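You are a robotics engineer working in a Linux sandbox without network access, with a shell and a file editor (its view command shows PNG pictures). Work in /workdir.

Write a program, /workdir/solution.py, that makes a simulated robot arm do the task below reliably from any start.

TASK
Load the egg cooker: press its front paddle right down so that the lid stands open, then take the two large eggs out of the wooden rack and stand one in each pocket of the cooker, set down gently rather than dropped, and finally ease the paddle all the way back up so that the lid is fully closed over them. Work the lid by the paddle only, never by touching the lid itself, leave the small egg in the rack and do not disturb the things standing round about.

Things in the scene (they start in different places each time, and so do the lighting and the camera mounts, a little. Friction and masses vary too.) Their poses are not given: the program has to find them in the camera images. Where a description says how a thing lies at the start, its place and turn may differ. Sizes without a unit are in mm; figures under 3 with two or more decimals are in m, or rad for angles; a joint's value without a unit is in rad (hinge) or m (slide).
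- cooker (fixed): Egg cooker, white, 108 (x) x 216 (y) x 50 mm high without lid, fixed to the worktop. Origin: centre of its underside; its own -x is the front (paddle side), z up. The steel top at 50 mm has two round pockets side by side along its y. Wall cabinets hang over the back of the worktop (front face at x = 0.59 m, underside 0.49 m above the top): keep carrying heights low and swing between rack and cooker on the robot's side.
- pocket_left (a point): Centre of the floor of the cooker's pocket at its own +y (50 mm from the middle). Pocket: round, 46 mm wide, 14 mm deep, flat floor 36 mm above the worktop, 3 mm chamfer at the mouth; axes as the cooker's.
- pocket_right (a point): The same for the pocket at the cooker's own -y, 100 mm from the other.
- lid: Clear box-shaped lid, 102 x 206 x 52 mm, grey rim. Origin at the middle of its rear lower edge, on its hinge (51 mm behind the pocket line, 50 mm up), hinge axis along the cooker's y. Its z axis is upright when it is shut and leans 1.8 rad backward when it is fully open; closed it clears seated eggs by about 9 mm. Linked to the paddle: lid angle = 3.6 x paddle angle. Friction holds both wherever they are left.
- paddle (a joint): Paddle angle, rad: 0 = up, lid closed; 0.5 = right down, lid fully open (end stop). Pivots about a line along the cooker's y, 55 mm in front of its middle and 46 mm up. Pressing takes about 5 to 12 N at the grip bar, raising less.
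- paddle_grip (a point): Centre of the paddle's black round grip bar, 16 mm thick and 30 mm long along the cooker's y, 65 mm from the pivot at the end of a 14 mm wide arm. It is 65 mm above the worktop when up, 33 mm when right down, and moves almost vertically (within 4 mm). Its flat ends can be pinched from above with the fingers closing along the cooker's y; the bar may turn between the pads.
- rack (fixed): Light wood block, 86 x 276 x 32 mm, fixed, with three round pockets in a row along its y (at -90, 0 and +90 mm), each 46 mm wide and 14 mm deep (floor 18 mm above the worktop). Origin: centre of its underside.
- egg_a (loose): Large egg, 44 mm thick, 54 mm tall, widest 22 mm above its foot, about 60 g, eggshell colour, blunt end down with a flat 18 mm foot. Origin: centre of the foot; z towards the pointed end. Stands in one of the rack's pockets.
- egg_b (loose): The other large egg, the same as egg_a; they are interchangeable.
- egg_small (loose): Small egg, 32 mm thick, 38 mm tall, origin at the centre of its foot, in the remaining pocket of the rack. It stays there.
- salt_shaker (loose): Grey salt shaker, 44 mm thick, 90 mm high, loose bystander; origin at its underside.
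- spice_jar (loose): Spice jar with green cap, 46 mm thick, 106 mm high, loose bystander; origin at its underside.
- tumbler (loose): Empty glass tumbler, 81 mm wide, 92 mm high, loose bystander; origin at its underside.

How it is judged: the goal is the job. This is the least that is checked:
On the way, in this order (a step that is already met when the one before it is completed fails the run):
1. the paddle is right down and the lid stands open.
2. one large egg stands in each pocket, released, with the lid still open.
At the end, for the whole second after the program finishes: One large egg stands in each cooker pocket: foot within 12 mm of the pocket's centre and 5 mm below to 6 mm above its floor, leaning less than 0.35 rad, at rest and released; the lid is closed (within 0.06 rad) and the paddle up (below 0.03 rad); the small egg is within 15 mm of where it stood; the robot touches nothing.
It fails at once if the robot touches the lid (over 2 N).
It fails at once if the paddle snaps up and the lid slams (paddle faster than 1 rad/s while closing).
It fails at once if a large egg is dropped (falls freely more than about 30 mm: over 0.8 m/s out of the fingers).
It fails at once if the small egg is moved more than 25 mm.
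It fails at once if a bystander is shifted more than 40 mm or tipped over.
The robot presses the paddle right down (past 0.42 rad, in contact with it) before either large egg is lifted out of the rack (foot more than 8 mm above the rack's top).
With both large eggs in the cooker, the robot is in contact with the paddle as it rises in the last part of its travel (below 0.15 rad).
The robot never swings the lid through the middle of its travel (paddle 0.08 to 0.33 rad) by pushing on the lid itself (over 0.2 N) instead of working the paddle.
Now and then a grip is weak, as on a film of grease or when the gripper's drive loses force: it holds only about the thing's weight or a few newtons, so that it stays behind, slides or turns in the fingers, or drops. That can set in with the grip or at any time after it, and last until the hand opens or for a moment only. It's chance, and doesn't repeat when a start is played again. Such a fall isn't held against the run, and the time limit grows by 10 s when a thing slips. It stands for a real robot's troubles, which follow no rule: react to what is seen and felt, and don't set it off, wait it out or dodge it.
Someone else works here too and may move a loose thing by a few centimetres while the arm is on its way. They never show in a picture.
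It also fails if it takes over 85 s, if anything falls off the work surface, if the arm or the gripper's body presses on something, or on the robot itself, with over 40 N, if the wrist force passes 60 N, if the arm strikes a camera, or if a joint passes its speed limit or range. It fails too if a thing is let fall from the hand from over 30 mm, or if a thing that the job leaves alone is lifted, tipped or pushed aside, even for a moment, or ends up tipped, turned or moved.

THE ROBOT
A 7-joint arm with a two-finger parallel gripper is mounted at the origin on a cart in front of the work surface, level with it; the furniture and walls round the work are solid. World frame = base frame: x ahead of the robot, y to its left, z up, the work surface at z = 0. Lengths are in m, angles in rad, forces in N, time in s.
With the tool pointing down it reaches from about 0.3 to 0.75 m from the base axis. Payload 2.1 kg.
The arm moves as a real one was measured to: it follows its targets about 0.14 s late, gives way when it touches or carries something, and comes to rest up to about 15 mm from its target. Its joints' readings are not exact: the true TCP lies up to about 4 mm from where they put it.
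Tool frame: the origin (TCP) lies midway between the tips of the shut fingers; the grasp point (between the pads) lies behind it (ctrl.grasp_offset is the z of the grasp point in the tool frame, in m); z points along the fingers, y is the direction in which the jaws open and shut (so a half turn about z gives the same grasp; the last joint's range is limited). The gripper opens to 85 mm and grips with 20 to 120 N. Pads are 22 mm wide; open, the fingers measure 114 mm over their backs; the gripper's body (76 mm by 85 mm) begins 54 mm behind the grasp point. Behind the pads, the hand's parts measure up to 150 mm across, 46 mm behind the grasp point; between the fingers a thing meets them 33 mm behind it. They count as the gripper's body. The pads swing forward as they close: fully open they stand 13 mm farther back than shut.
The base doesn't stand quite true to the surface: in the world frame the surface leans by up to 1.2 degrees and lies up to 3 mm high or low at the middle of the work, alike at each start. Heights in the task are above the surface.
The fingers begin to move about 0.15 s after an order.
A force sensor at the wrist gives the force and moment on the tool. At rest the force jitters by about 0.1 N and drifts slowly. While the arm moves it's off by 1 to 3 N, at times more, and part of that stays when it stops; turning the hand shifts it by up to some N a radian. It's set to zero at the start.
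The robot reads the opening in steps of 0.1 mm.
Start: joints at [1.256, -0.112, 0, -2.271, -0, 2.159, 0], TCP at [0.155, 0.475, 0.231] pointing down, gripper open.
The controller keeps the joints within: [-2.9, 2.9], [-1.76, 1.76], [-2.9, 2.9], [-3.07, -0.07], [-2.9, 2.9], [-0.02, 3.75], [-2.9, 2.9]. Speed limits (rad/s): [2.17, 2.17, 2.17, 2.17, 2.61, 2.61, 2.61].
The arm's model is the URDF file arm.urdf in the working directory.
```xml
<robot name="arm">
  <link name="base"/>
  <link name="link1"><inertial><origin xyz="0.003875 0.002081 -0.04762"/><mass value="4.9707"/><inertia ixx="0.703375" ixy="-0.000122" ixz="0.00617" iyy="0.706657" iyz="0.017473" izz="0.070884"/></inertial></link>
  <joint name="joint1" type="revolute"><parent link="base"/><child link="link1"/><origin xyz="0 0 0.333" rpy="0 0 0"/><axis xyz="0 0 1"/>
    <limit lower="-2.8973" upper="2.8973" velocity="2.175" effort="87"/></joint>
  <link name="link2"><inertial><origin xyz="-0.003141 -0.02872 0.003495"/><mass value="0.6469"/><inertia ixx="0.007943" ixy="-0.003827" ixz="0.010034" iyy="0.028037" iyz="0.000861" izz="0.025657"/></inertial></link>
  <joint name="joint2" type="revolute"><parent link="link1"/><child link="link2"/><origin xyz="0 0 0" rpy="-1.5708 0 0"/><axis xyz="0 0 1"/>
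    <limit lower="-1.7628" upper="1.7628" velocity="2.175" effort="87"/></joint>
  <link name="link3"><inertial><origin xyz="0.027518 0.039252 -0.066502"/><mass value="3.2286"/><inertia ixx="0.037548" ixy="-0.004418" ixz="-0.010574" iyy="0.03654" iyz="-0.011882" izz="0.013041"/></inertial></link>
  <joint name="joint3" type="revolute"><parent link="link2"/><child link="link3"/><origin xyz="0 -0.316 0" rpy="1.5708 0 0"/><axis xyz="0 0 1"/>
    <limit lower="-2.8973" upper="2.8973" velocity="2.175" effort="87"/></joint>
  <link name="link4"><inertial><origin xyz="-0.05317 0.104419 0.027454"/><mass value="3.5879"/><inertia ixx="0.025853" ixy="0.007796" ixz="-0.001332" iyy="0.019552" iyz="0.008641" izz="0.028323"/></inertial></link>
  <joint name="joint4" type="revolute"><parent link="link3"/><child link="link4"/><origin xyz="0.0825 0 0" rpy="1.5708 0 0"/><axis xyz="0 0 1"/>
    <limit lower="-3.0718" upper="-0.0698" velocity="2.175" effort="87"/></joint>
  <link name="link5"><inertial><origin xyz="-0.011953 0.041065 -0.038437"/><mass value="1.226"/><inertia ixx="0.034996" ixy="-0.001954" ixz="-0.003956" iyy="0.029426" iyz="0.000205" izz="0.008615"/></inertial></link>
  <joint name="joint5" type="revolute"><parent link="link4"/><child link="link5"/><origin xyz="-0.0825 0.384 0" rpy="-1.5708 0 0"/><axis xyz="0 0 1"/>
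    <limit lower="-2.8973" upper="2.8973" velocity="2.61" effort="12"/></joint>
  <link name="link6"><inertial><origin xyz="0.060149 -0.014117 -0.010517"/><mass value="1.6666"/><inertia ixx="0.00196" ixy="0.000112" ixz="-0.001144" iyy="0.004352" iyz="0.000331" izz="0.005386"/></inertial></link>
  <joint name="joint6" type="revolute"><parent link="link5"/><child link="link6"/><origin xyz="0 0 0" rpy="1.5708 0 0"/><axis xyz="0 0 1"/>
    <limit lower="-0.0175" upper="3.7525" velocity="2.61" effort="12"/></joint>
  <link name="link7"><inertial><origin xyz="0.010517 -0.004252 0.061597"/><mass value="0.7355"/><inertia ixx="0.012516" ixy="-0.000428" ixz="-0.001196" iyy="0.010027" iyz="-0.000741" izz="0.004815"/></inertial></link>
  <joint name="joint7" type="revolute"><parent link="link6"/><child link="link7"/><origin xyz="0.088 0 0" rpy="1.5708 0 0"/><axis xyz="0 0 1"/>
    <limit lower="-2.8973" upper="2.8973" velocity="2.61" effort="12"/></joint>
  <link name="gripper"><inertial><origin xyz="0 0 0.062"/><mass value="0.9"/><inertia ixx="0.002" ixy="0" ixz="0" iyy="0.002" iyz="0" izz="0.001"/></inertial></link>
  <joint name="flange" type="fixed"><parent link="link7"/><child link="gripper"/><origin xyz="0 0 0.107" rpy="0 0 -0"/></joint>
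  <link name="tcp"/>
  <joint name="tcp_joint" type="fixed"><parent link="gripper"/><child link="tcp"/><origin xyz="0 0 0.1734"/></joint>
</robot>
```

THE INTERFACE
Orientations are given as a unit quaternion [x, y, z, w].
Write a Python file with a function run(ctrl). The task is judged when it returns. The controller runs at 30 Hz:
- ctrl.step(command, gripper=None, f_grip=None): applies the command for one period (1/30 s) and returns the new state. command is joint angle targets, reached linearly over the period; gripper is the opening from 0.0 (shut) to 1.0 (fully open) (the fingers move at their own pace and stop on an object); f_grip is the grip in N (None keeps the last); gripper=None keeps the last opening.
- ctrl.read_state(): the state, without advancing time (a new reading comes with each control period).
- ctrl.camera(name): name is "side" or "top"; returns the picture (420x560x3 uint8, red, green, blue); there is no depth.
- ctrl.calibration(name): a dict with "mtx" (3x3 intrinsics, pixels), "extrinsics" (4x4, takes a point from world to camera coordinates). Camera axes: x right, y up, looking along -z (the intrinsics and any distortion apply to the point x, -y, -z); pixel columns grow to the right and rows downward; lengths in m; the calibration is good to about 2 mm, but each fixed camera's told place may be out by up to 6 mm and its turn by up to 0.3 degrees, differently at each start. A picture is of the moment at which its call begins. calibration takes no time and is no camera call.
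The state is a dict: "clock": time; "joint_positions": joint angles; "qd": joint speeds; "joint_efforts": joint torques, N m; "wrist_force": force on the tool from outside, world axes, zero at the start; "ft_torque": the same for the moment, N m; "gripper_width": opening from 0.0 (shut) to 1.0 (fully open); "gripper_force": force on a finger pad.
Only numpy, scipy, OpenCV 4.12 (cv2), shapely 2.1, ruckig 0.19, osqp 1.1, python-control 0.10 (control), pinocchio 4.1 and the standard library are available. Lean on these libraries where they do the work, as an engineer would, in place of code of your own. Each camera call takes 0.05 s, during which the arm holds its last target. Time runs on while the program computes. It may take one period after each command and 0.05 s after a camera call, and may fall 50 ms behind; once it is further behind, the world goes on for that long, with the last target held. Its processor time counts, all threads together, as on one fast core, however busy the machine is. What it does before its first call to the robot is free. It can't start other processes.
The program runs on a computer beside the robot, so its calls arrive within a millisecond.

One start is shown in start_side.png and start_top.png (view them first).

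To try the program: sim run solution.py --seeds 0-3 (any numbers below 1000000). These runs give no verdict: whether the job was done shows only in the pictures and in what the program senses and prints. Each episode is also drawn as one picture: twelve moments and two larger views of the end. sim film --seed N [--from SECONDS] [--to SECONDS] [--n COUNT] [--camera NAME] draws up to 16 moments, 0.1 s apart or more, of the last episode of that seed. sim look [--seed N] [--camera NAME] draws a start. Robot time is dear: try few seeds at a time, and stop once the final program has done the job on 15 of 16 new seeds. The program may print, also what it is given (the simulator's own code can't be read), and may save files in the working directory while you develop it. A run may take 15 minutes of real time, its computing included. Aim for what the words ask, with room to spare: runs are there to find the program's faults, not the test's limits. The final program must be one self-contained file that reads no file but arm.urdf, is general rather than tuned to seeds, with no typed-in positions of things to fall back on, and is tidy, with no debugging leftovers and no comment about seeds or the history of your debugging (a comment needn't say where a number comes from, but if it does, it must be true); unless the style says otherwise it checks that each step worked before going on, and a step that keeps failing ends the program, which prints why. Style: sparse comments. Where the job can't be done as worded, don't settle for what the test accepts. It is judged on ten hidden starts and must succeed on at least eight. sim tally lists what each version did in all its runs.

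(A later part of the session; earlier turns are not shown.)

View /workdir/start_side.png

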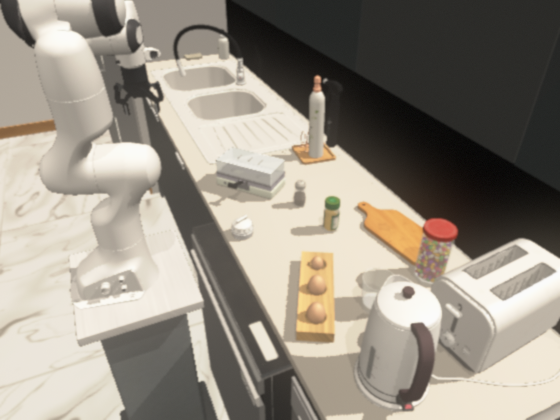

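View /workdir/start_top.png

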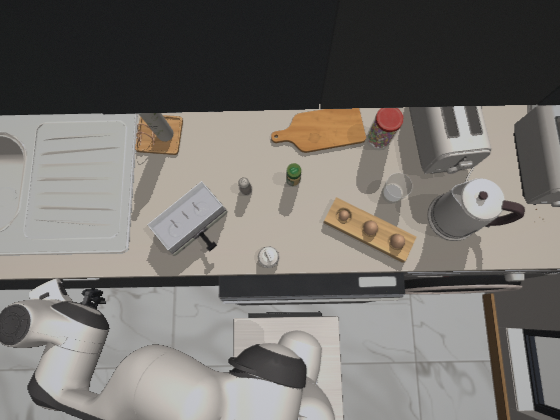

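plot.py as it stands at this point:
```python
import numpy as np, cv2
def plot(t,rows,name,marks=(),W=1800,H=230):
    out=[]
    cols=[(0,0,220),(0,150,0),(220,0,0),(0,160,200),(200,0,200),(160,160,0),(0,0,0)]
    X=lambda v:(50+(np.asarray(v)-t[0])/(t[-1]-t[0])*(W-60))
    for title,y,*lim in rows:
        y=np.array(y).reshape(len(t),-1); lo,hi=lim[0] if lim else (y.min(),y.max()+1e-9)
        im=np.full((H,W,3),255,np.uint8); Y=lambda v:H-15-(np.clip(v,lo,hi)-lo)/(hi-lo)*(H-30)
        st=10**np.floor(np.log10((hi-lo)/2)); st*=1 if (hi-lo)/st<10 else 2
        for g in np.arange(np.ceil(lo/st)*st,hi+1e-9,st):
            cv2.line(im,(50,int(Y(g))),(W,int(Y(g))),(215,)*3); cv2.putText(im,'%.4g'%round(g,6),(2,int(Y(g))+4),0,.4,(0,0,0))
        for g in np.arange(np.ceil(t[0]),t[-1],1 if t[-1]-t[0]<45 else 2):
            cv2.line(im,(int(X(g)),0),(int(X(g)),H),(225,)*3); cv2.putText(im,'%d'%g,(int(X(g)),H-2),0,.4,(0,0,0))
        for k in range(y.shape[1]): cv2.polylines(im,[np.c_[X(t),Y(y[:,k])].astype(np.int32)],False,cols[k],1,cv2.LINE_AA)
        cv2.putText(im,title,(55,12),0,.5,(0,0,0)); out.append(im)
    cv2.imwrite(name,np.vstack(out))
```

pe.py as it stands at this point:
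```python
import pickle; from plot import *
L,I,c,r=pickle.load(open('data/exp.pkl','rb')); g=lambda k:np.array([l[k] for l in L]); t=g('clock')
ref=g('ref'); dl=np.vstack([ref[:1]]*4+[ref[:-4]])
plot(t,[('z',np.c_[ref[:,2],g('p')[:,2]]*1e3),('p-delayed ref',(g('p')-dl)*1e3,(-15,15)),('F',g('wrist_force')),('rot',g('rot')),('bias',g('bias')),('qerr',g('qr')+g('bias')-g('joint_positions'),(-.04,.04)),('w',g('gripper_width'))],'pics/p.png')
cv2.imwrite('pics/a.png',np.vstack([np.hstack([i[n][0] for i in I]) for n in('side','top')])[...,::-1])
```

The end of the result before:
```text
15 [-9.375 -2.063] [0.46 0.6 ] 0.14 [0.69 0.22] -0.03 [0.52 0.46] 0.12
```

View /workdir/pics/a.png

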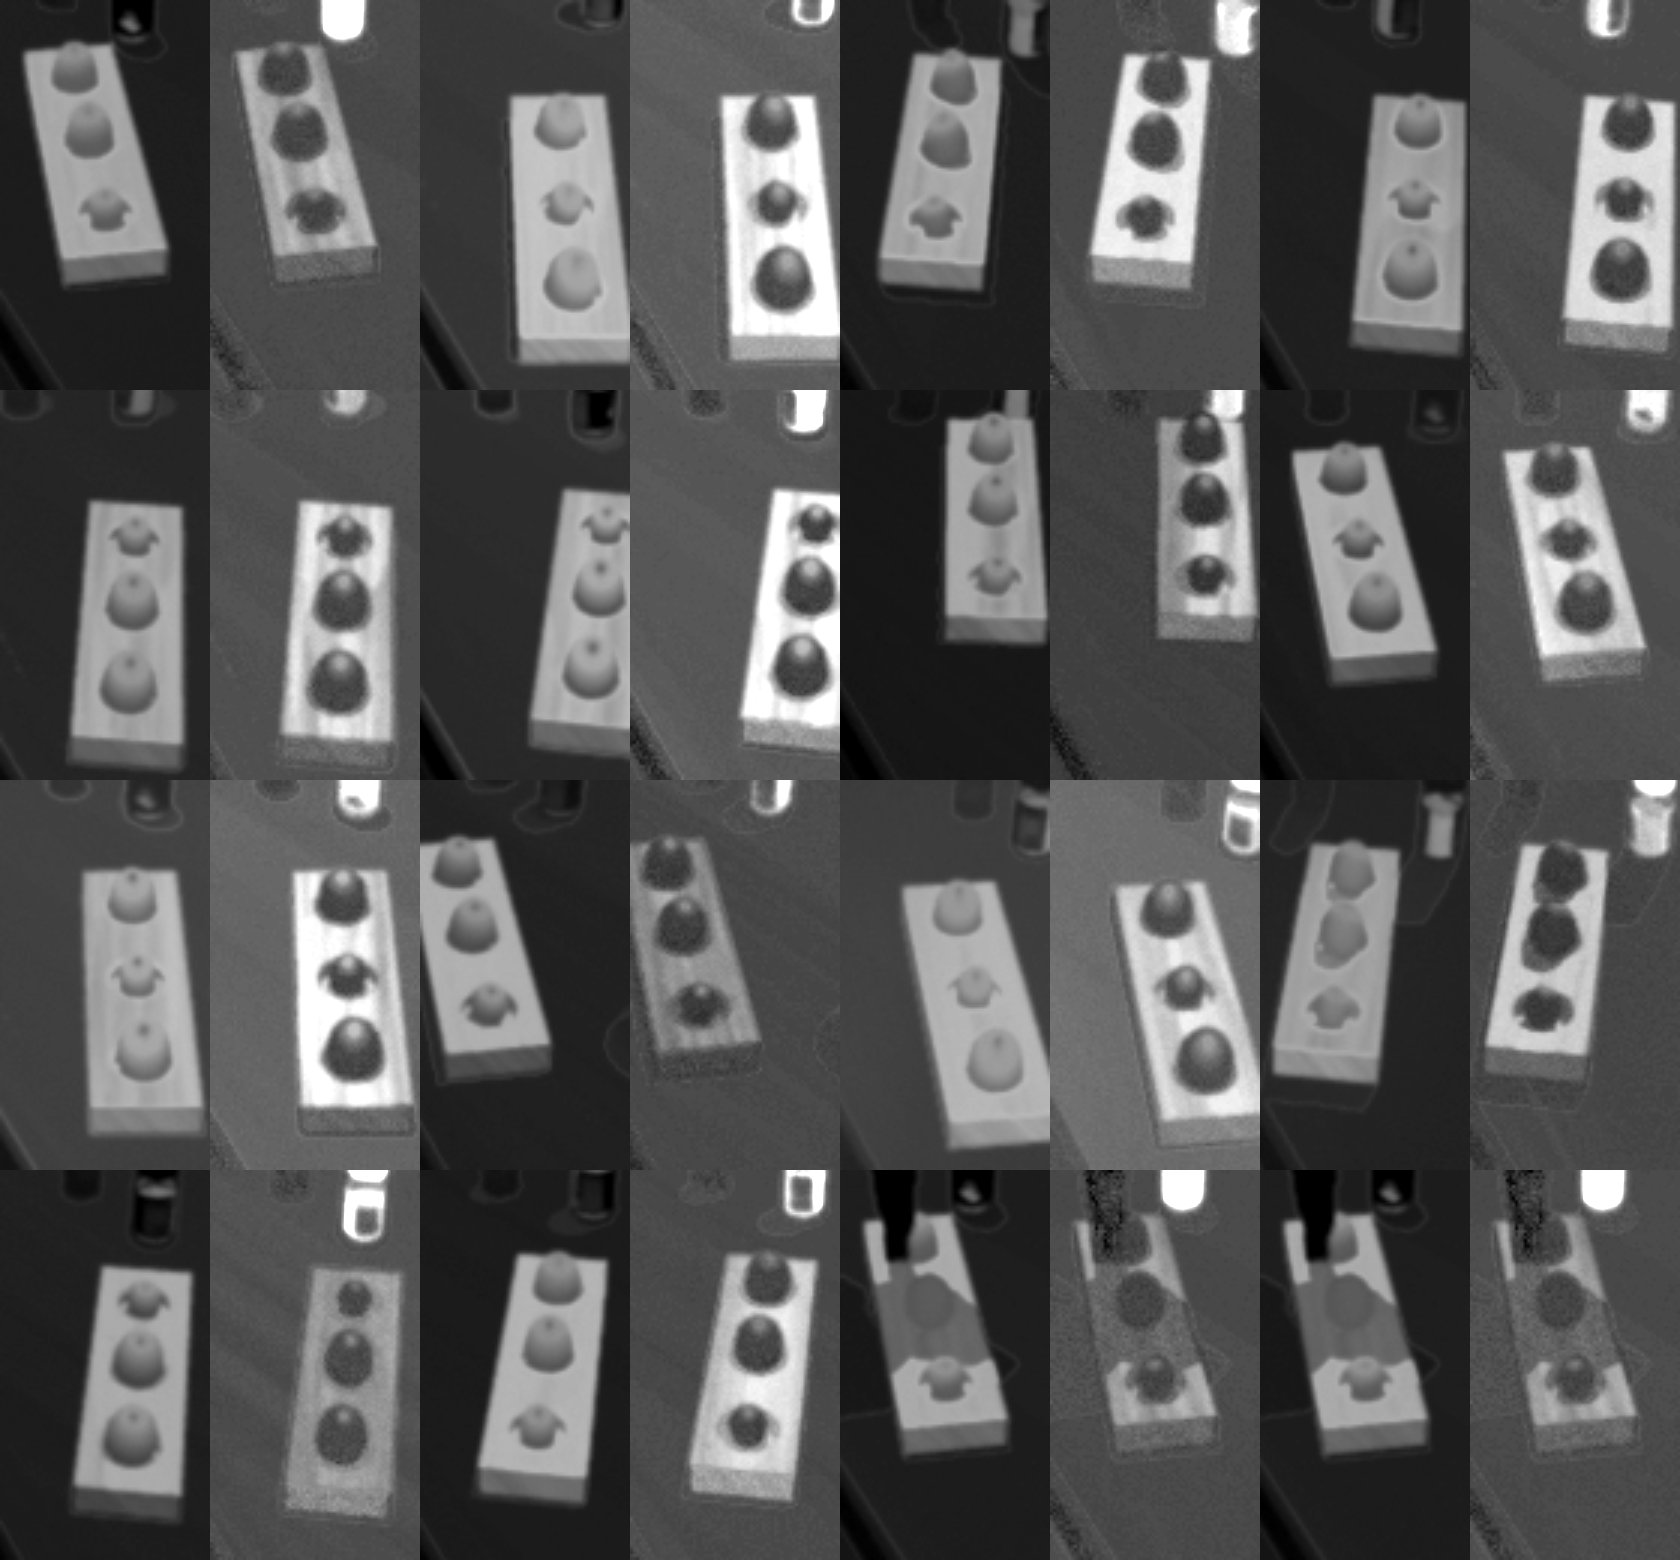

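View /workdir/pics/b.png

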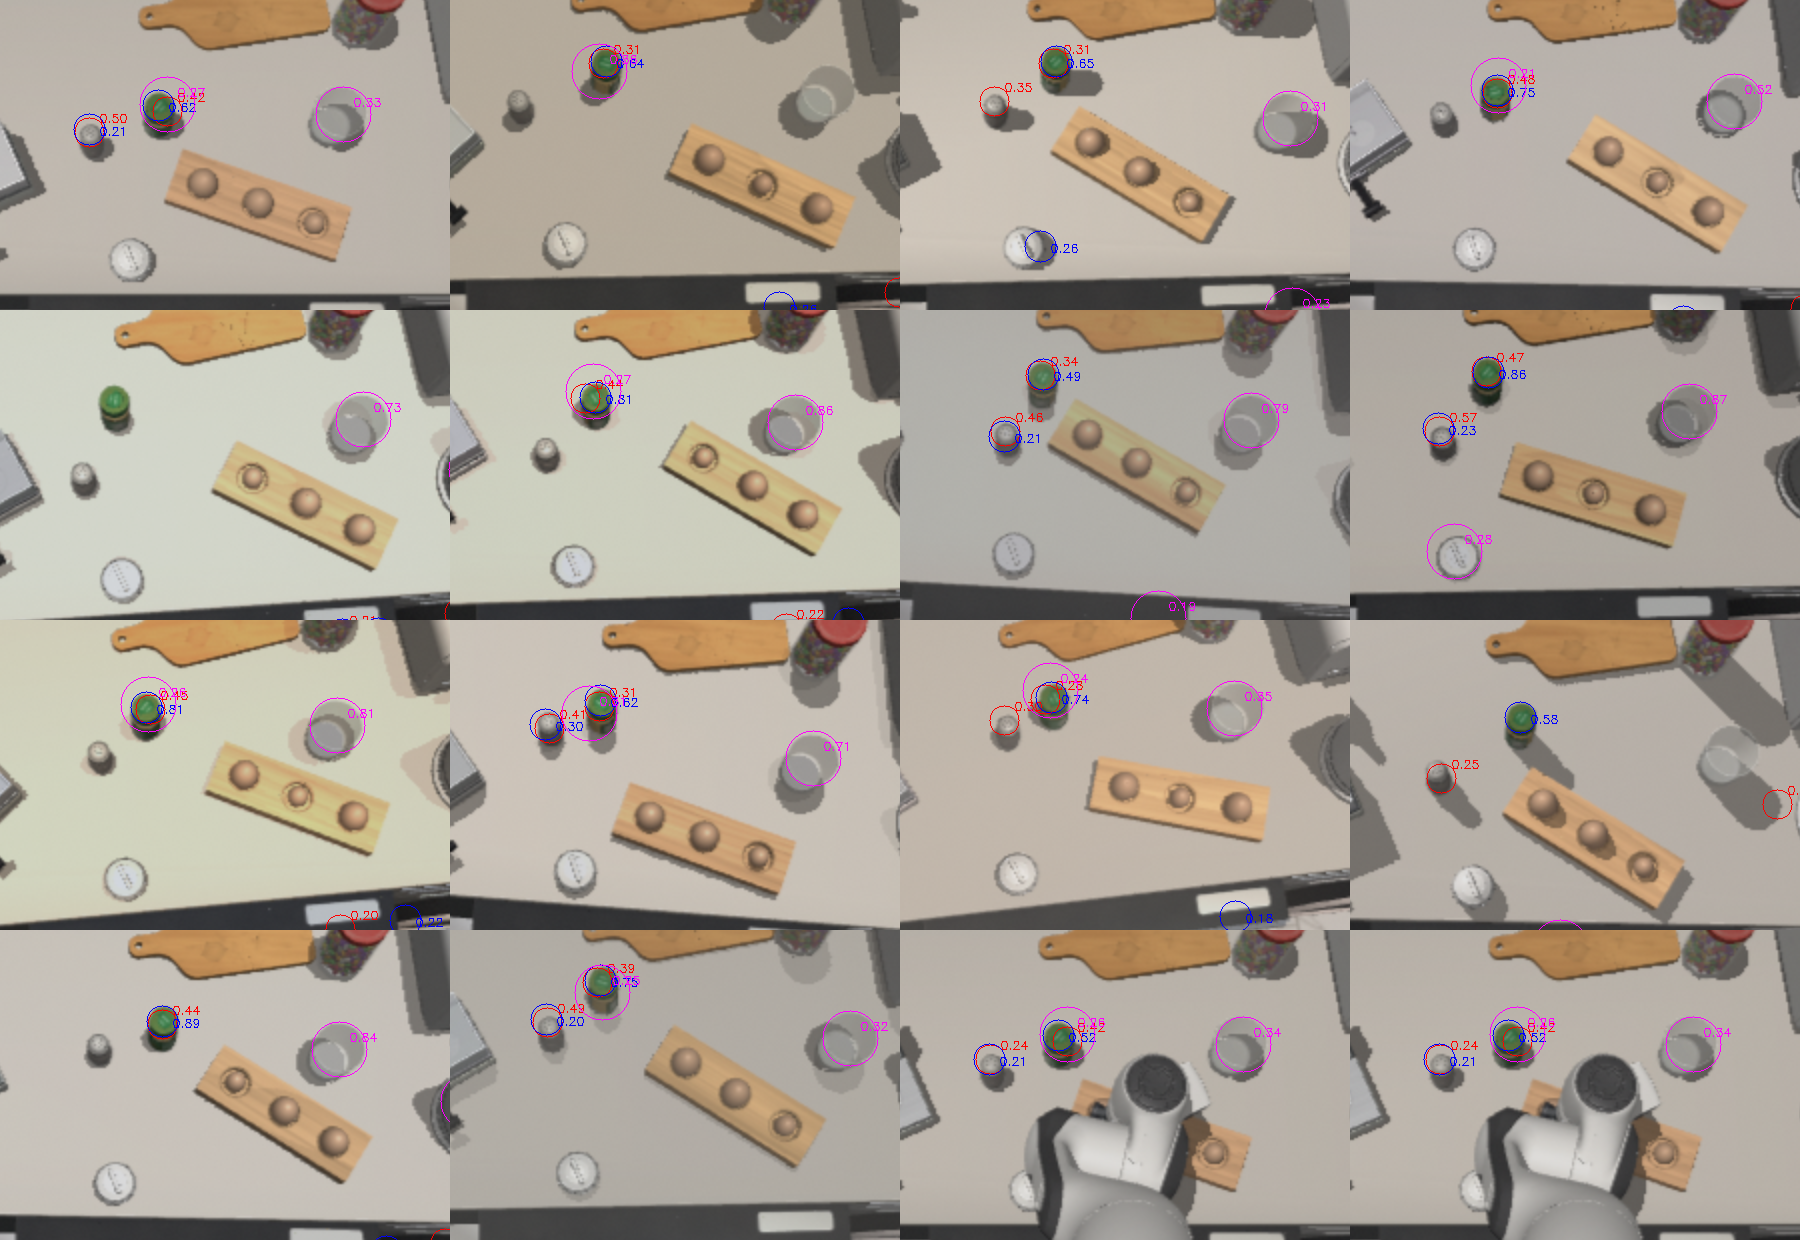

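```bash
cd /workdir; cat > solution.py <<'E'
"""Load the egg cooker: find things by camera, correct their places by touch, check every step."""
import cv2
import numpy as np
import pinocchio as pin
from ruckig import InputParameter, OutputParameter, Result, Ruckig, Synchronization
from scipy.ndimage import map_coordinates
from shapely import Point, box

cv2.setNumThreads(1)

DT = 1 / 30
X, Y, UP = np.eye(3)
TRIES = 3

RACK_SIZE = (0.086, 0.276)
RACK_TOP = 0.032
RACK_POCKETS = [np.array([0, y, 0.018]) for y in (-0.09, 0, 0.09)]
COOKER_POCKETS = [np.array([0, y, 0.036]) for y in (0.05, -0.05)]
POCKET_DEPTH = 0.014
LID_SIZE = (0.102, 0.206)
LID_TOP = 0.102
LID_HINGE = np.array([0.051, 0, 0.05])
LID_OPEN = 1.8
PADDLE_PIVOT = np.array([-0.055, 0, 0.046])
PADDLE_DOWN = 0.5
BAR_RADIUS, BAR_LENGTH = 0.008, 0.030
EGG_WIDTH, EGG_HEIGHT, EGG_WAIST = 0.044, 0.054, 0.022

STROKE = 0.085
PAD_HALF = 0.011
WRIST_TO_TIP = 0.28
EGG_OPENING = 0.064
GRIP = 25
CARRY_Z = 0.14


class Failure(Exception):
    pass


# ---------------------------------------------------------------- geometry

def rot_z(angle):
    return pin.utils.rotate("z", float(angle))


def at_poses(poses, points):
    """The points of a thing for each of its poses (x, y, yaw)."""
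    poses = np.atleast_2d(poses)
    c, s = np.cos(poses[:, 2:]), np.sin(poses[:, 2:])
    x, y, z = np.reshape(points, (-1, 3)).T
    return np.stack([poses[:, :1] + c * x - s * y, poses[:, 1:2] + s * x + c * y, z + 0 * c], -1)


def at_pose(pose, points):
    return at_poses(pose, points).reshape(np.shape(points))


def at_height(point, z):
    return np.array([point[0], point[1], z])


def grid(xs, ys, z):
    x, y = np.meshgrid(xs, ys, indexing="ij")
    return np.stack([x, y, np.full_like(x, z)], -1)


def turned(profile):
    """Surface points of a solid of revolution given as (radius, height) pairs."""
    a = np.linspace(0, 2 * np.pi, 48, endpoint=False)
    return np.vstack([np.c_[r * np.cos(a), r * np.sin(a), np.full(len(a), z)] for r, z in profile])


def egg_radius(z):
    half_axis = np.where(z < EGG_WAIST, 0.0241, EGG_HEIGHT - EGG_WAIST)
    return EGG_WIDTH / 2 * np.sqrt(np.maximum(0, 1 - ((z - EGG_WAIST) / half_axis) ** 2))


EGG = turned((egg_radius(z), z) for z in EGG_HEIGHT * np.sin(np.linspace(0, np.pi / 2, 30)) ** 2)
# Shape, radius and edge gain of the salt shaker, the spice jar and the tumbler.
BYSTANDERS = [(turned([(0.022, 0), (0.022, 0.04), (0.016, 0.08), (0.008, 0.09)]), 0.022, 4),
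              (turned([(0.023, 0), (0.023, 0.106)]), 0.023, 4),
              (turned([(0.034, 0), (0.0405, 0.092)]), 0.0405, 15)]


def bar_centre(paddle):
    slope = np.arcsin(19 / 65) - paddle
    return PADDLE_PIVOT + 0.065 * np.array([-np.cos(slope), 0, np.sin(slope)])


def pad_setback(width):
    """How far the fingertips stand behind the TCP at this opening."""
    reach = np.sqrt(0.057 ** 2 - (np.array([0, width / 2]) - 0.006) ** 2)
    return reach[0] - reach[1]


class Fixture:
    """A fixed thing: its pose as seen, and the offset to where the arm feels it."""

    def __init__(self, pose):
        self.pose = pose
        self.yaw = pose[2]
        self.x, self.y, _ = rot_z(self.yaw).T
        self.offset = np.zeros(3)

    def seen(self, points):
        return at_pose(self.pose, points)

    def felt(self, point):
        return self.seen(point) + self.offset

    def correct(self, point, found, axis):
        self.offset = self.offset + axis * (axis @ (found - self.felt(point)))


# ---------------------------------------------------------------- vision

class View:
    def __init__(self, image, calibration, shift=np.zeros(3)):
        extrinsics = np.asarray(calibration["extrinsics"])
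        self.matrix = np.asarray(calibration["mtx"]) @ np.diag([1, -1, -1]) @ extrinsics[:3]
        self.matrix[:, 3] += self.matrix[:, :3] @ shift
        self.eye = np.linalg.inv(extrinsics)[:3, 3] - shift
        red, green, blue = cv2.split(image.astype(np.float32))
        self.light = np.log((red + green + blue) / 3 + 20)
        self.wood = (red - blue) / 100
        self.warm = (red - blue) / (red + blue + 20)
        self.pink = np.log((red + 8) * (blue + 8) / (green + 8) ** 2)

    def sample(self, channel, points):
        u, v, w = np.moveaxis(points @ self.matrix[:, :3].T + self.matrix[:, 3], -1, 0)
        return map_coordinates(channel, [v / w, u / w], order=1, mode="nearest")

    def contrast(self, channel, poses, points, normals, gap):
        """Inside minus outside at each point of an outline, for each pose."""
        return (self.sample(channel, at_poses(poses, points - gap * normals))
                - self.sample(channel, at_poses(poses, points + gap * normals)))

    def silhouette(self, solid, near):
        ray = (near - self.eye) / np.linalg.norm(near - self.eye)
        across = np.cross(ray, X) / np.linalg.norm(np.cross(ray, X))
        a = np.linspace(0, 2 * np.pi, 32, endpoint=False)
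        normals = np.outer(np.cos(a), across) + np.outer(np.sin(a), np.cross(ray, across))
        return solid[(solid @ normals.T).argmax(0)] + near[2] * UP, normals


def refine(score, pose, spans, rounds=5):
    """Grid search round a pose, halving the spans each round."""
    axes = [np.linspace(-s, s, 5 if s else 1) for s in spans]
    offsets = np.stack(np.meshgrid(*axes), -1).reshape(-1, len(spans))
    for i in range(rounds):
        trials = pose + offsets * 0.5 ** i
        values = score(trials)
        pose = trials[values.argmax()]
    return pose, values.max()


def rectangle_sides(size, z):
    for axis, (out, along) in enumerate([(X, Y), (Y, X)]):
        length = size[1 - axis]
        line = np.outer(np.linspace(-1, 1, int(length / 0.006)) * (length / 2 - 0.008), along) + z * UP
        for normal in (-out, out):
            yield line + normal * size[axis] / 2, normal


def work_plane(z):
    return grid(np.arange(0.2, 0.85, 0.003), np.arange(-0.65, 0.65, 0.003), z)


def disc(cells):
    return cv2.getStructuringElement(cv2.MORPH_ELLIPSE, (cells, cells))


def rack_score(view, poses):
    return np.mean([view.contrast(view.wood, poses, *side, 0.002).mean(1)
                    for side in rectangle_sides(RACK_SIZE, RACK_TOP)], 0)


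def find_rack(top):
    plane = work_plane(RACK_TOP)
    warm = top.sample(top.warm, plane)
    mask = cv2.morphologyEx(np.uint8(warm > np.median(warm) + 0.09), cv2.MORPH_CLOSE, np.ones((3, 3)))
    outlines, _ = cv2.findContours(mask, cv2.RETR_EXTERNAL, cv2.CHAIN_APPROX_SIMPLE)
    cv2.drawContours(mask, outlines, -1, 1, cv2.FILLED)
    count, labels = cv2.connectedComponents(cv2.morphologyEx(mask, cv2.MORPH_OPEN, disc(19)))
    fits = []
    for label in range(1, count):
        centre, size, turn = cv2.minAreaRect(np.float32(plane[labels == label][:, :2]))
        if np.abs(np.sort(size) - RACK_SIZE).max() < 0.04:
            yaw = np.radians(turn + 90 * (size[0] > size[1]))
            guess = np.array([*centre, (yaw + np.pi / 2) % np.pi - np.pi / 2])
            fits.append(refine(lambda p: rack_score(top, p), guess, (0.008, 0.008, 0.04), 6))
    if not fits:
        raise Failure("the rack is not in sight")
    return max(fits, key=lambda fit: fit[1])[0]


def paddle_score(view, poses, paddle, gap):
    bar = bar_centre(paddle)
    edge = [(bar - BAR_RADIUS * X + t * Y, -X) for t in np.linspace(-0.012, 0.012, 7)]
    for side in (-Y, Y):
        edge += [(bar + BAR_RADIUS * X + t * side, X) for t in (0.0105, 0.012, 0.0135)]
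        edge += [(bar + t * X + BAR_LENGTH / 2 * side, side) for t in np.linspace(-0.005, 0.005, 4)]
        edge += [(bar + t * (PADDLE_PIVOT - bar) + 0.007 * side, side) for t in np.linspace(0.2, 0.75, 10)]
    return -np.tanh(view.contrast(view.light, poses, *np.swapaxes(edge, 0, 1), gap)).mean(1)


def shut_lid_score(view, poses, gap):
    return np.mean([np.tanh(4 * np.abs(view.contrast(view.light, poses, *side, gap).mean(1)))
                    for side in rectangle_sides(LID_SIZE, LID_TOP)], 0)


def find_cooker(top):
    """The black paddle gives the place, the long edges of the lid give the turn."""
    def poses(bars):
        return np.c_[at_poses(bars, -bar_centre(0))[:, 0, :2], bars[:, 2]]

    def score(bars, gap):
        return 2 * paddle_score(top, poses(bars), 0, gap) + shut_lid_score(top, poses(bars), gap)

    def sharpness(bars):
        strips = grid(np.arange(-0.075, 0.06, 0.001), np.r_[-0.09:-0.03:0.003, 0.03:0.09:0.003], LID_TOP)
        profile = top.sample(top.light, at_poses(poses(bars), strips)).reshape(-1, *strips.shape[:2]).mean(2)
        return (np.diff(profile) ** 2).sum(1)

    plane = work_plane(bar_centre(0)[2])
    thin_and_dark = cv2.morphologyEx(top.sample(top.light, plane), cv2.MORPH_BLACKHAT, disc(15))
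    spots = plane[::2, ::2, :2][cv2.erode(thin_and_dark, np.ones((3, 3)))[::2, ::2] > 0.25]
    if not len(spots):
        raise Failure("the cooker's paddle is not in sight")
    bars = np.vstack([np.c_[spots, np.full(len(spots), yaw)] for yaw in np.linspace(-1.5, 1.5, 31)])
    bars = bars[np.argsort(-paddle_score(top, poses(bars), 0, 0.005))[:300]]
    bar = bars[score(bars, 0.006).argmax()]
    bar, _ = refine(lambda b: score(b, 0.004), bar, (0.006, 0.006, 0.1), 3)
    bar, quality = refine(lambda b: score(b, 0.0025), bar, (0.002, 0.002, 0.03), 4)
    if quality < 1:
        raise Failure("the cooker is not in sight")
    bar, _ = refine(sharpness, bar, (0, 0, 0.04))
    return poses(bar[None])[0]


def small_egg_pocket(top, rack):
    """An egg darkens towards its rim; round the small one the pocket's floor shows again."""
    def ring(pocket, radius):
        return top.sample(top.light, turned([(radius, 0.019)]) + rack.seen(pocket)).mean()

    return int(np.argmax([ring(pocket, 0.020) - ring(pocket, 0.0145) for pocket in RACK_POCKETS]))


def find_bystanders(views, rack, near):
    """(place, radius) of whatever looks like a bystander round a point."""
    span = np.arange(-0.16, 0.16, 0.005)
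    spots = grid(near[0] + span, near[1] + span, 0).reshape(-1, 3)
    off_rack = (np.abs((spots[:, :2] - rack.pose[:2]) @ rot_z(rack.yaw)[:2, :2]) - np.divide(RACK_SIZE, 2)).max(1)
    found = []
    for solid, radius, gain in BYSTANDERS:
        score = off_rack > 0.7 * radius
        for view in views:
            edges = view.contrast(view.light, spots, *view.silhouette(solid, at_height(near, 0)), 0.004)
            score = score * np.maximum(0, -np.tanh(gain * edges).mean(1))
        while score.max() > 0.2:
            spot = spots[score.argmax()]
            found.append((score.max(), spot, radius))
            score[np.linalg.norm(spots - spot, axis=1) < 0.04] = 0
    return [(spot, radius) for score, spot, radius in found
            if not any(other[0] > score and np.linalg.norm(other[1] - spot) < 0.04 for other in found)]


def clearest_yaw(place, preferred, bystanders):
    hand = box(-0.02, -0.075, 0.02, 0.075) | box(-0.038, -0.043, 0.038, 0.043)

    def merit(yaw):
        gaps = [hand.distance(Point((rot_z(-yaw) @ (spot - place))[:2])) - radius for spot, radius in bystanders]
        return min([0.025, *gaps]) - 0.005 * abs(yaw - preferred)

    return max(preferred + np.linspace(-0.7, 0.7, 15), key=merit)


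# ---------------------------------------------------------------- arm

class Arm:
    """Moves the TCP along smooth paths in (x, y, z, yaw, tilt), with a servo against joint friction."""

    JOINT_STIFFNESS = np.diag([40, 30, 50, 25, 35, 25, 10])
    JOINT_DAMPING = np.diag([4, 6, 5, 5, 3, 2, 1])
    FLANGE_STIFFNESS = np.diag([400, 400, 400, 15, 15, 15])
    FLANGE_DAMPING = np.diag([37, 37, 37, 2, 2, 2])
    FRICTION = np.array([0.97, 1.24, 0.68, 0.78, 0.34, 0.32, 0.34])
    IK_JOINTS = [0, 1, 3, 4, 5, 6]
    FORCE_LIMIT = 35

    def __init__(self, ctrl):
        self.model = pin.buildModelFromUrdf("arm.urdf")
        self.data = self.model.createData()
        self.tcp, self.flange = self.model.getFrameId("tcp"), self.model.getFrameId("gripper")
        self.ctrl = ctrl
        self.state = ctrl.read_state()
        self.targets = [np.array(self.state["joint_positions"])] * 3
        self.integral = np.zeros(7)
        self.opening = STROKE
        self.give = np.zeros(3)
        self.otg, self.path, self.next = Ruckig(5, DT), InputParameter(5), OutputParameter(5)
        start = self.forward(self.targets[0])
        self.path.current_position = [*start.translation, np.arctan2(start.rotation[1, 0], start.rotation[0, 0]), 0]
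        self.path.max_acceleration = [1.0, 1.0, 1.0, 4, 3]
        self.path.max_jerk = [8, 8, 8, 30, 20]
        self.path.synchronization = Synchronization.Phase
        self.wrenches = [np.zeros(6)] * 4
        self.zero = np.zeros(6)

    def forward(self, q):
        pin.framesForwardKinematics(self.model, self.data, np.asarray(q))
        return self.data.oMf[self.tcp].copy()

    def jacobian(self, q, frame):
        return pin.computeFrameJacobian(self.model, self.data, q, frame, pin.LOCAL_WORLD_ALIGNED)

    def inverse(self, point, yaw, tilt):
        rotation = rot_z(yaw) @ pin.utils.rotate("y", tilt) @ np.diag([1, -1, -1])
        q = self.targets[-1].copy()
        for _ in range(3):
            pose = self.forward(q)
            error = np.r_[point - pose.translation, pin.log3(rotation @ pose.rotation.T)]
            q[self.IK_JOINTS] += np.linalg.solve(self.jacobian(q, self.tcp)[:, self.IK_JOINTS], error)
        margin = np.minimum(q - self.model.lowerPositionLimit, self.model.upperPositionLimit - q)
        if margin.min() < 0.03 or np.any(np.abs(q - self.targets[-1]) > 0.85 * DT * self.model.velocityLimit):
            raise Failure("the arm cannot follow the path")
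        return q

    @property
    def position(self):
        return self.forward(self.state["joint_positions"]).translation.copy()

    @property
    def goal(self):
        return np.array(self.path.current_position[:3]) + self.give

    @property
    def width(self):
        return self.state["gripper_width"] * STROKE

    @property
    def force(self):
        """Force at the fingertips since tare(); its level part comes from the quieter moment reading."""
        wrench = self.wrenches[-1] - self.zero
        return np.array([-wrench[4] / WRIST_TO_TIP, wrench[3] / WRIST_TO_TIP, wrench[2]])

    def tare(self):
        self.zero = np.mean(self.wrenches, 0)

    def step(self):
        self.targets = [*self.targets[1:], self.inverse(self.goal, *self.path.current_position[3:])]
        due, _, target = self.targets
        due_speed, speed = np.diff(self.targets, axis=0) / DT
        error = due - self.state["joint_positions"]
        self.integral = np.clip(self.integral + 2 * DT * error, -0.04, 0.04)
        jacobian = self.jacobian(target, self.flange)
        stiffness = self.JOINT_STIFFNESS + jacobian.T @ self.FLANGE_STIFFNESS @ jacobian
        damping = self.JOINT_DAMPING + jacobian.T @ self.FLANGE_DAMPING @ jacobian
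        torque = (0.7 * pin.crba(self.model, self.data, target) @ (speed - due_speed) / DT + damping @ speed
                  + self.FRICTION * np.tanh((speed + 8 * error) / 0.01))
        feedback = 1.3 * error + 0.08 * (due_speed - self.state["qd"]) + self.integral
        command = target + feedback + np.linalg.solve(stiffness, torque)
        self.state = self.ctrl.step(command, self.opening / STROKE, GRIP)
        self.wrenches = [*self.wrenches[1:], np.r_[self.state["wrist_force"], self.state["ft_torque"]]]
        if np.linalg.norm(self.state["wrist_force"]) > self.FORCE_LIMIT:
            raise Failure("the hand ran into something")

    def wait(self, seconds):
        for _ in range(round(seconds / DT)):
            self.step()

    def restart_at(self, point):
        self.give = np.zeros(3)
        self.path.current_position = [*point, *self.path.current_position[3:]]

    def halt(self):
        """Stop where the arm really is."""
        self.restart_at(self.position)
        self.path.current_velocity = self.path.current_acceleration = [0.0] * 5
        self.targets = [np.array(self.state["joint_positions"]) * [1, 1, 0, 1, 1, 1, 1]]
        self.targets = [self.inverse(self.goal, *self.path.current_position[3:])] * 3

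    def move(self, point, yaw=None, tilt=None, speed=0.4, blend=0.0, until=None):
        """Go to a point, or to within blend of it. True if until() ended the move first."""
        self.restart_at(self.goal)
        yaw_now, tilt_now = self.turn
        self.turn = (yaw_now if yaw is None else yaw, tilt_now if tilt is None else tilt)
        self.path.target_position = [*point, *self.turn]
        self.path.max_velocity = [speed, speed, speed, 1.2, 0.9]
        while True:
            result = self.otg.update(self.path, self.next)
            self.next.pass_to_input(self.path)
            self.step()
            if until and until():
                return True
            if result != Result.Working or np.linalg.norm(self.goal - point) < blend:
                return False

    def touch(self, direction, reach, what, speed=0.02):
        """Feel along a direction and return the TCP's place at contact."""
        self.wait(0.1)
        self.tare()
        threshold = 2.5 if direction[2] else 0.8
        if not self.move(self.goal + reach * direction, speed=speed, until=lambda: -self.force @ direction > threshold):
            raise Failure(f"{what} is not where it was seen")
        self.halt()
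        return self.position

    def yield_to_force(self, *axes):
        """Give way for one period along the given level axes."""
        for axis in axes:
            push = self.force @ axis
            self.give = self.give + axis * DT * np.clip(0.005 * (push - np.clip(push, -0.4, 0.4)), -0.02, 0.02)

    def pinch(self, size, axis):
        """Close slowly on a thing, centring on it. True if something of that size is held."""
        self.wait(0.1)
        self.tare()
        while self.opening > size - 0.008:
            self.opening -= 0.025 * DT
            self.yield_to_force(axis)
            self.step()
        self.opening = 0
        for _ in range(12):
            self.yield_to_force(axis)
            self.step()
        return abs(self.width - size) < 0.004

    def release(self, opening):
        self.opening = self.width
        while self.opening < opening:
            self.opening = min(opening, self.opening + 0.05 * DT)
            self.step()
        self.wait(0.25)


# ---------------------------------------------------------------- the job

class Job:
    def __init__(self, ctrl, arm):
        self.ctrl, self.arm = ctrl, arm
        self.side_shift = np.zeros(3)
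        top, side = self.look()
        self.cooker, self.rack = Fixture(find_cooker(top)), Fixture(find_rack(top))
        from_side, _ = refine(lambda p: rack_score(side, p), self.rack.pose, (0.012, 0.012, 0))
        self.side_shift = from_side - self.rack.pose
        self.cooker.offset = 0.4 * self.side_shift
        self.small = small_egg_pocket(top, self.rack)

    def look(self):
        """Both views, the side one shifted to agree with the top one."""
        return (View(self.ctrl.camera("top"), self.ctrl.calibration("top")),
                View(self.ctrl.camera("side"), self.ctrl.calibration("side"), self.side_shift))

    def travel(self, point, yaw, until=None):
        """Up to carrying height, across and down. True if until() ended it first."""
        arm = self.arm
        return (arm.goal[2] < CARRY_Z - 0.02 and arm.move(at_height(arm.goal, CARRY_Z), blend=0.025, until=until)
                or arm.move(at_height(point, CARRY_Z), yaw, blend=0.015, until=until)
                or arm.move(point, speed=0.2, until=until))

    def feel_paddle(self):
        arm, cooker, bar = self.arm, self.cooker, bar_centre(0)
        arm.opening = 0.066
        beside = bar - (0.008 + pad_setback(arm.opening)) * UP
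        self.travel(cooker.felt(beside), cooker.yaw)
        contact = arm.touch(cooker.y, 0.036, "the end of the paddle's bar")
        cooker.correct(bar + (arm.width - BAR_LENGTH) / 2 * Y, contact, cooker.y)

        front = bar - (BAR_RADIUS + PAD_HALF) * X - 0.009 * UP
        arm.move(cooker.felt(beside + 0.01 * Y), blend=0.004)
        arm.move(cooker.felt(front - 0.016 * X))
        arm.opening = 0
        arm.wait(0.5)
        cooker.correct(front, arm.touch(cooker.x, 0.034, "the front of the paddle's bar"), cooker.x)
        arm.move(cooker.felt(front - 0.006 * X), blend=0.002)
        arm.move(cooker.felt(front - 0.006 * X + 0.028 * UP), blend=0.003)

    def open_lid(self):
        arm, cooker = self.arm, self.cooker
        up, down = bar_centre(0) + BAR_RADIUS * UP, bar_centre(PADDLE_DOWN) + BAR_RADIUS * UP
        arm.move(cooker.felt(up + 0.011 * UP))
        cooker.correct(up, arm.touch(-UP, 0.025, "the top of the paddle's bar"), UP)
        unloaded = arm.integral
        bottom = cooker.felt(down)

        def at_stop():
            arm.yield_to_force()
            return arm.force[2] > (14 if arm.position[2] < bottom[2] + 0.002 else 25)

        arm.move(bottom - 0.025 * UP, speed=0.025, until=at_stop)
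        short = arm.position[2] - bottom[2]
        arm.halt()
        arm.integral = unloaded
        arm.move(at_height(arm.goal, CARRY_Z))
        if abs(short) > 0.003:
            raise Failure("the paddle would not go right down")

    def feel_rack(self, pocket):
        arm, rack = self.arm, self.rack
        rack.offset = self.cooker.offset * [1, 1, 0]
        front = np.array([-RACK_SIZE[0] / 2 - PAD_HALF, min(pocket[1], 0), RACK_TOP - 0.012])
        arm.opening = 0
        self.travel(rack.felt(front - 0.012 * X), rack.yaw)
        rack.correct(front, arm.touch(rack.x, 0.026, "the front of the rack"), rack.x)
        arm.move(rack.felt(front - 0.006 * X), blend=0.002)

    def pick(self, pocket):
        arm, rack = self.arm, self.rack
        mouth = pocket + POCKET_DEPTH * UP
        self.travel(at_height(rack.felt(pocket), CARRY_Z), rack.yaw)
        arm.opening = EGG_OPENING
        arm.wait(0.1)
        yaw = clearest_yaw(rack.seen(pocket), rack.yaw, find_bystanders(self.look(), rack, rack.seen(pocket)))
        tips_down = mouth - pad_setback(EGG_OPENING) * UP
        arm.move(arm.goal, yaw)
        arm.move(rack.felt(tips_down + 0.01 * UP), speed=0.2)
        rack.correct(tips_down, arm.touch(-UP, 0.022, "the top of the rack", 0.015), UP)
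        arm.move(rack.felt(mouth + (0.002 - pad_setback(EGG_WIDTH)) * UP))
        return arm.pinch(EGG_WIDTH, rot_z(yaw) @ Y)

    def put(self, pocket):
        arm, cooker = self.arm, self.cooker
        seated = cooker.felt(pocket) + (arm.position[2] - self.rack.felt(RACK_POCKETS[0])[2]) * UP
        self.travel(seated + (POCKET_DEPTH + 0.004) * UP, cooker.yaw)
        arm.wait(0.2)
        arm.tare()

        def landed():
            arm.yield_to_force(X, Y)
            return arm.force[2] > 2.5

        arm.move(seated - 0.008 * UP, speed=0.015, until=landed)
        arm.halt()
        print("seat", np.round(rot_z(-cooker.yaw) @ (arm.position - seated) * 1e3, 1), arm.force.round(1))
        arm.release(EGG_OPENING)
        arm.move(at_height(arm.goal, CARRY_Z))
        self.look()

    def close_lid(self):
        arm, cooker = self.arm, self.cooker
        arm.opening = 0.05
        below = 0.012 * UP
        self.travel(cooker.felt(bar_centre(PADDLE_DOWN) - below), cooker.yaw)
        arm.pinch(BAR_LENGTH, cooker.y)
        unloaded = arm.integral
        top = cooker.felt(bar_centre(0) - below)

        def at_stop():
            arm.yield_to_force(cooker.y)
            return -arm.force[2] > (10 if arm.position[2] > top[2] - 0.002 else 20)

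        for paddle in np.arange(PADDLE_DOWN - 0.05, -0.2, -0.05):
            if arm.move(cooker.felt(bar_centre(paddle) - below), speed=0.014, blend=0.0015, until=at_stop):
                break
        print("top", arm.position - top)
        arm.halt()
        arm.integral = unloaded
        arm.release(0.05)
        arm.move(at_height(arm.goal, CARRY_Z))
        self.look()

    def run(self):
        self.feel_paddle()
        self.open_lid()
        self.look()
        sources = [pocket for i, pocket in enumerate(RACK_POCKETS) if i != self.small]
        self.feel_rack(sources[0])
        for source, pocket in zip(sources, COOKER_POCKETS):
            print(self.pick(source), self.arm.width, rot_z(-self.rack.yaw) @ (self.arm.position - self.rack.felt(source)))
            self.put(pocket)
        self.travel(np.array([0.35, -0.05, CARRY_Z]), 0)
        self.look()
        self.close_lid()
        self.travel(np.array([0.35, -0.05, CARRY_Z]), 0)
        self.look()
        print(self.side_shift, self.cooker.offset, self.rack.offset)


def run(ctrl):
    arm = Arm(ctrl)
    try:
        Job(ctrl, arm).run()
    except Failure as failure:
        ctrl.step(ctrl.read_state()["joint_positions"])
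        print(f"Stopped: {failure}.")
E
python - <<'E'
s=open('solution.py').read()
s=s.replace("""        self.path.current_position = [*start.translation, np.arctan2(start.rotation[1, 0], start.rotation[0, 0]), 0]
""","""        self.turn = (np.arctan2(start.rotation[1, 0], start.rotation[0, 0]), 0.0)
        self.path.current_position = [*start.translation, *self.turn]
""")
open('solution.py','w').write(s)
E
cat > dev_tail.py <<'E'


import pickle, time, traceback
np.set_printoptions(precision=4, suppress=True)
_run = run
def run(ctrl):
    L=[]; I=[]; J={}
    st=Arm.step
    def step(a):
        try: st(a)
        finally: L.append(dict(a.state,ref=a.goal,p=a.position,f=a.force,op=a.opening,I=a.integral))
    Arm.step=step
    ji=Job.__init__
    def init(j,*a): J['j']=j; ji(j,*a)
    Job.__init__=init
    class C:
        def __getattr__(s,k): return getattr(ctrl,k)
        def camera(s,n):
            im=ctrl.camera(n); I.append((L[-1]['clock'] if L else 0,n,im,ctrl.calibration(n))); return im
    try: _run(C())
    except Exception: print(traceback.format_exc())
    finally:
        name='data/r_%d.pkl'%time.time_ns(); j=J['j']
        pickle.dump((L,I,dict(c=j.cooker.pose,r=j.rack.pose,co=j.cooker.offset,ro=j.rack.offset,shift=j.side_shift,small=j.small)),open(name,'wb')); print(name)
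E
cat > go.sh <<'E'
#!/bin/bash
cat solution.py dev_tail.py $2 > dev.py; sim run dev.py --seeds $1 | tee out.txt | grep -v "data/r_"
awk '/^seed [0-9]+:/{s=$2; sub(":","",s)} /data\/r_/{system("mv "$1" data/run"s".pkl")}' out.txt
E
chmod +x go.sh
cat > pr.py <<'E'
import pickle,sys; from plot import *
L,I,M=pickle.load(open(f'data/run{sys.argv[1]}.pkl','rb'))
if len(sys.argv)>2: L=[l for l in L if float(sys.argv[2])<l['clock']<float(sys.argv[3])]
g=lambda k:np.array([l[k] for l in L]); t=g('clock')
ref=g('ref'); dl=np.vstack([ref[:1],ref[:-1]])
plot(t,[('z',np.c_[ref[:,2],g('p')[:,2]]*1e3),('err',(g('p')-dl)*1e3,(-8,8)),('F',g('wrist_force')),('f',g('f'),(-4,4)),('w',np.c_[g('gripper_width')*85,g('op')*1e3,g('gripper_force')])],'pics/p.png')
E
./go.sh 0; python pr.py 0
```

View /workdir/pics/p.png

```text
seed 0: ran (47.68 s, 0.57 s of it while the program computed)
  peaks (forces smoothed over 0.04 s; joint_speed as a share of its limit): {'wrist_N': 15.68, 'joint_speed': 0.54}
  printed:
    True 0.0421635831381733 [0.0002 0.0016 0.0145]
    seat [-0.2  0.1  2.7] [-1.1 -1.8  5.9]
    True 0.04192868852459016 [0.0003 0.0015 0.0147]
    seat [ 0.5 -0.  -0.3] [-0.6 -0.3  3.1]
    top [0.0003 0.     0.0022]
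    [-0.0094 -0.0019  0.    ] [-0.0081 -0.0012  0.0028] [-0.0061 -0.0019 -0.0001]
seed 0 drawn, picture: /workdir/pics/film_16_0.png
1 run
```

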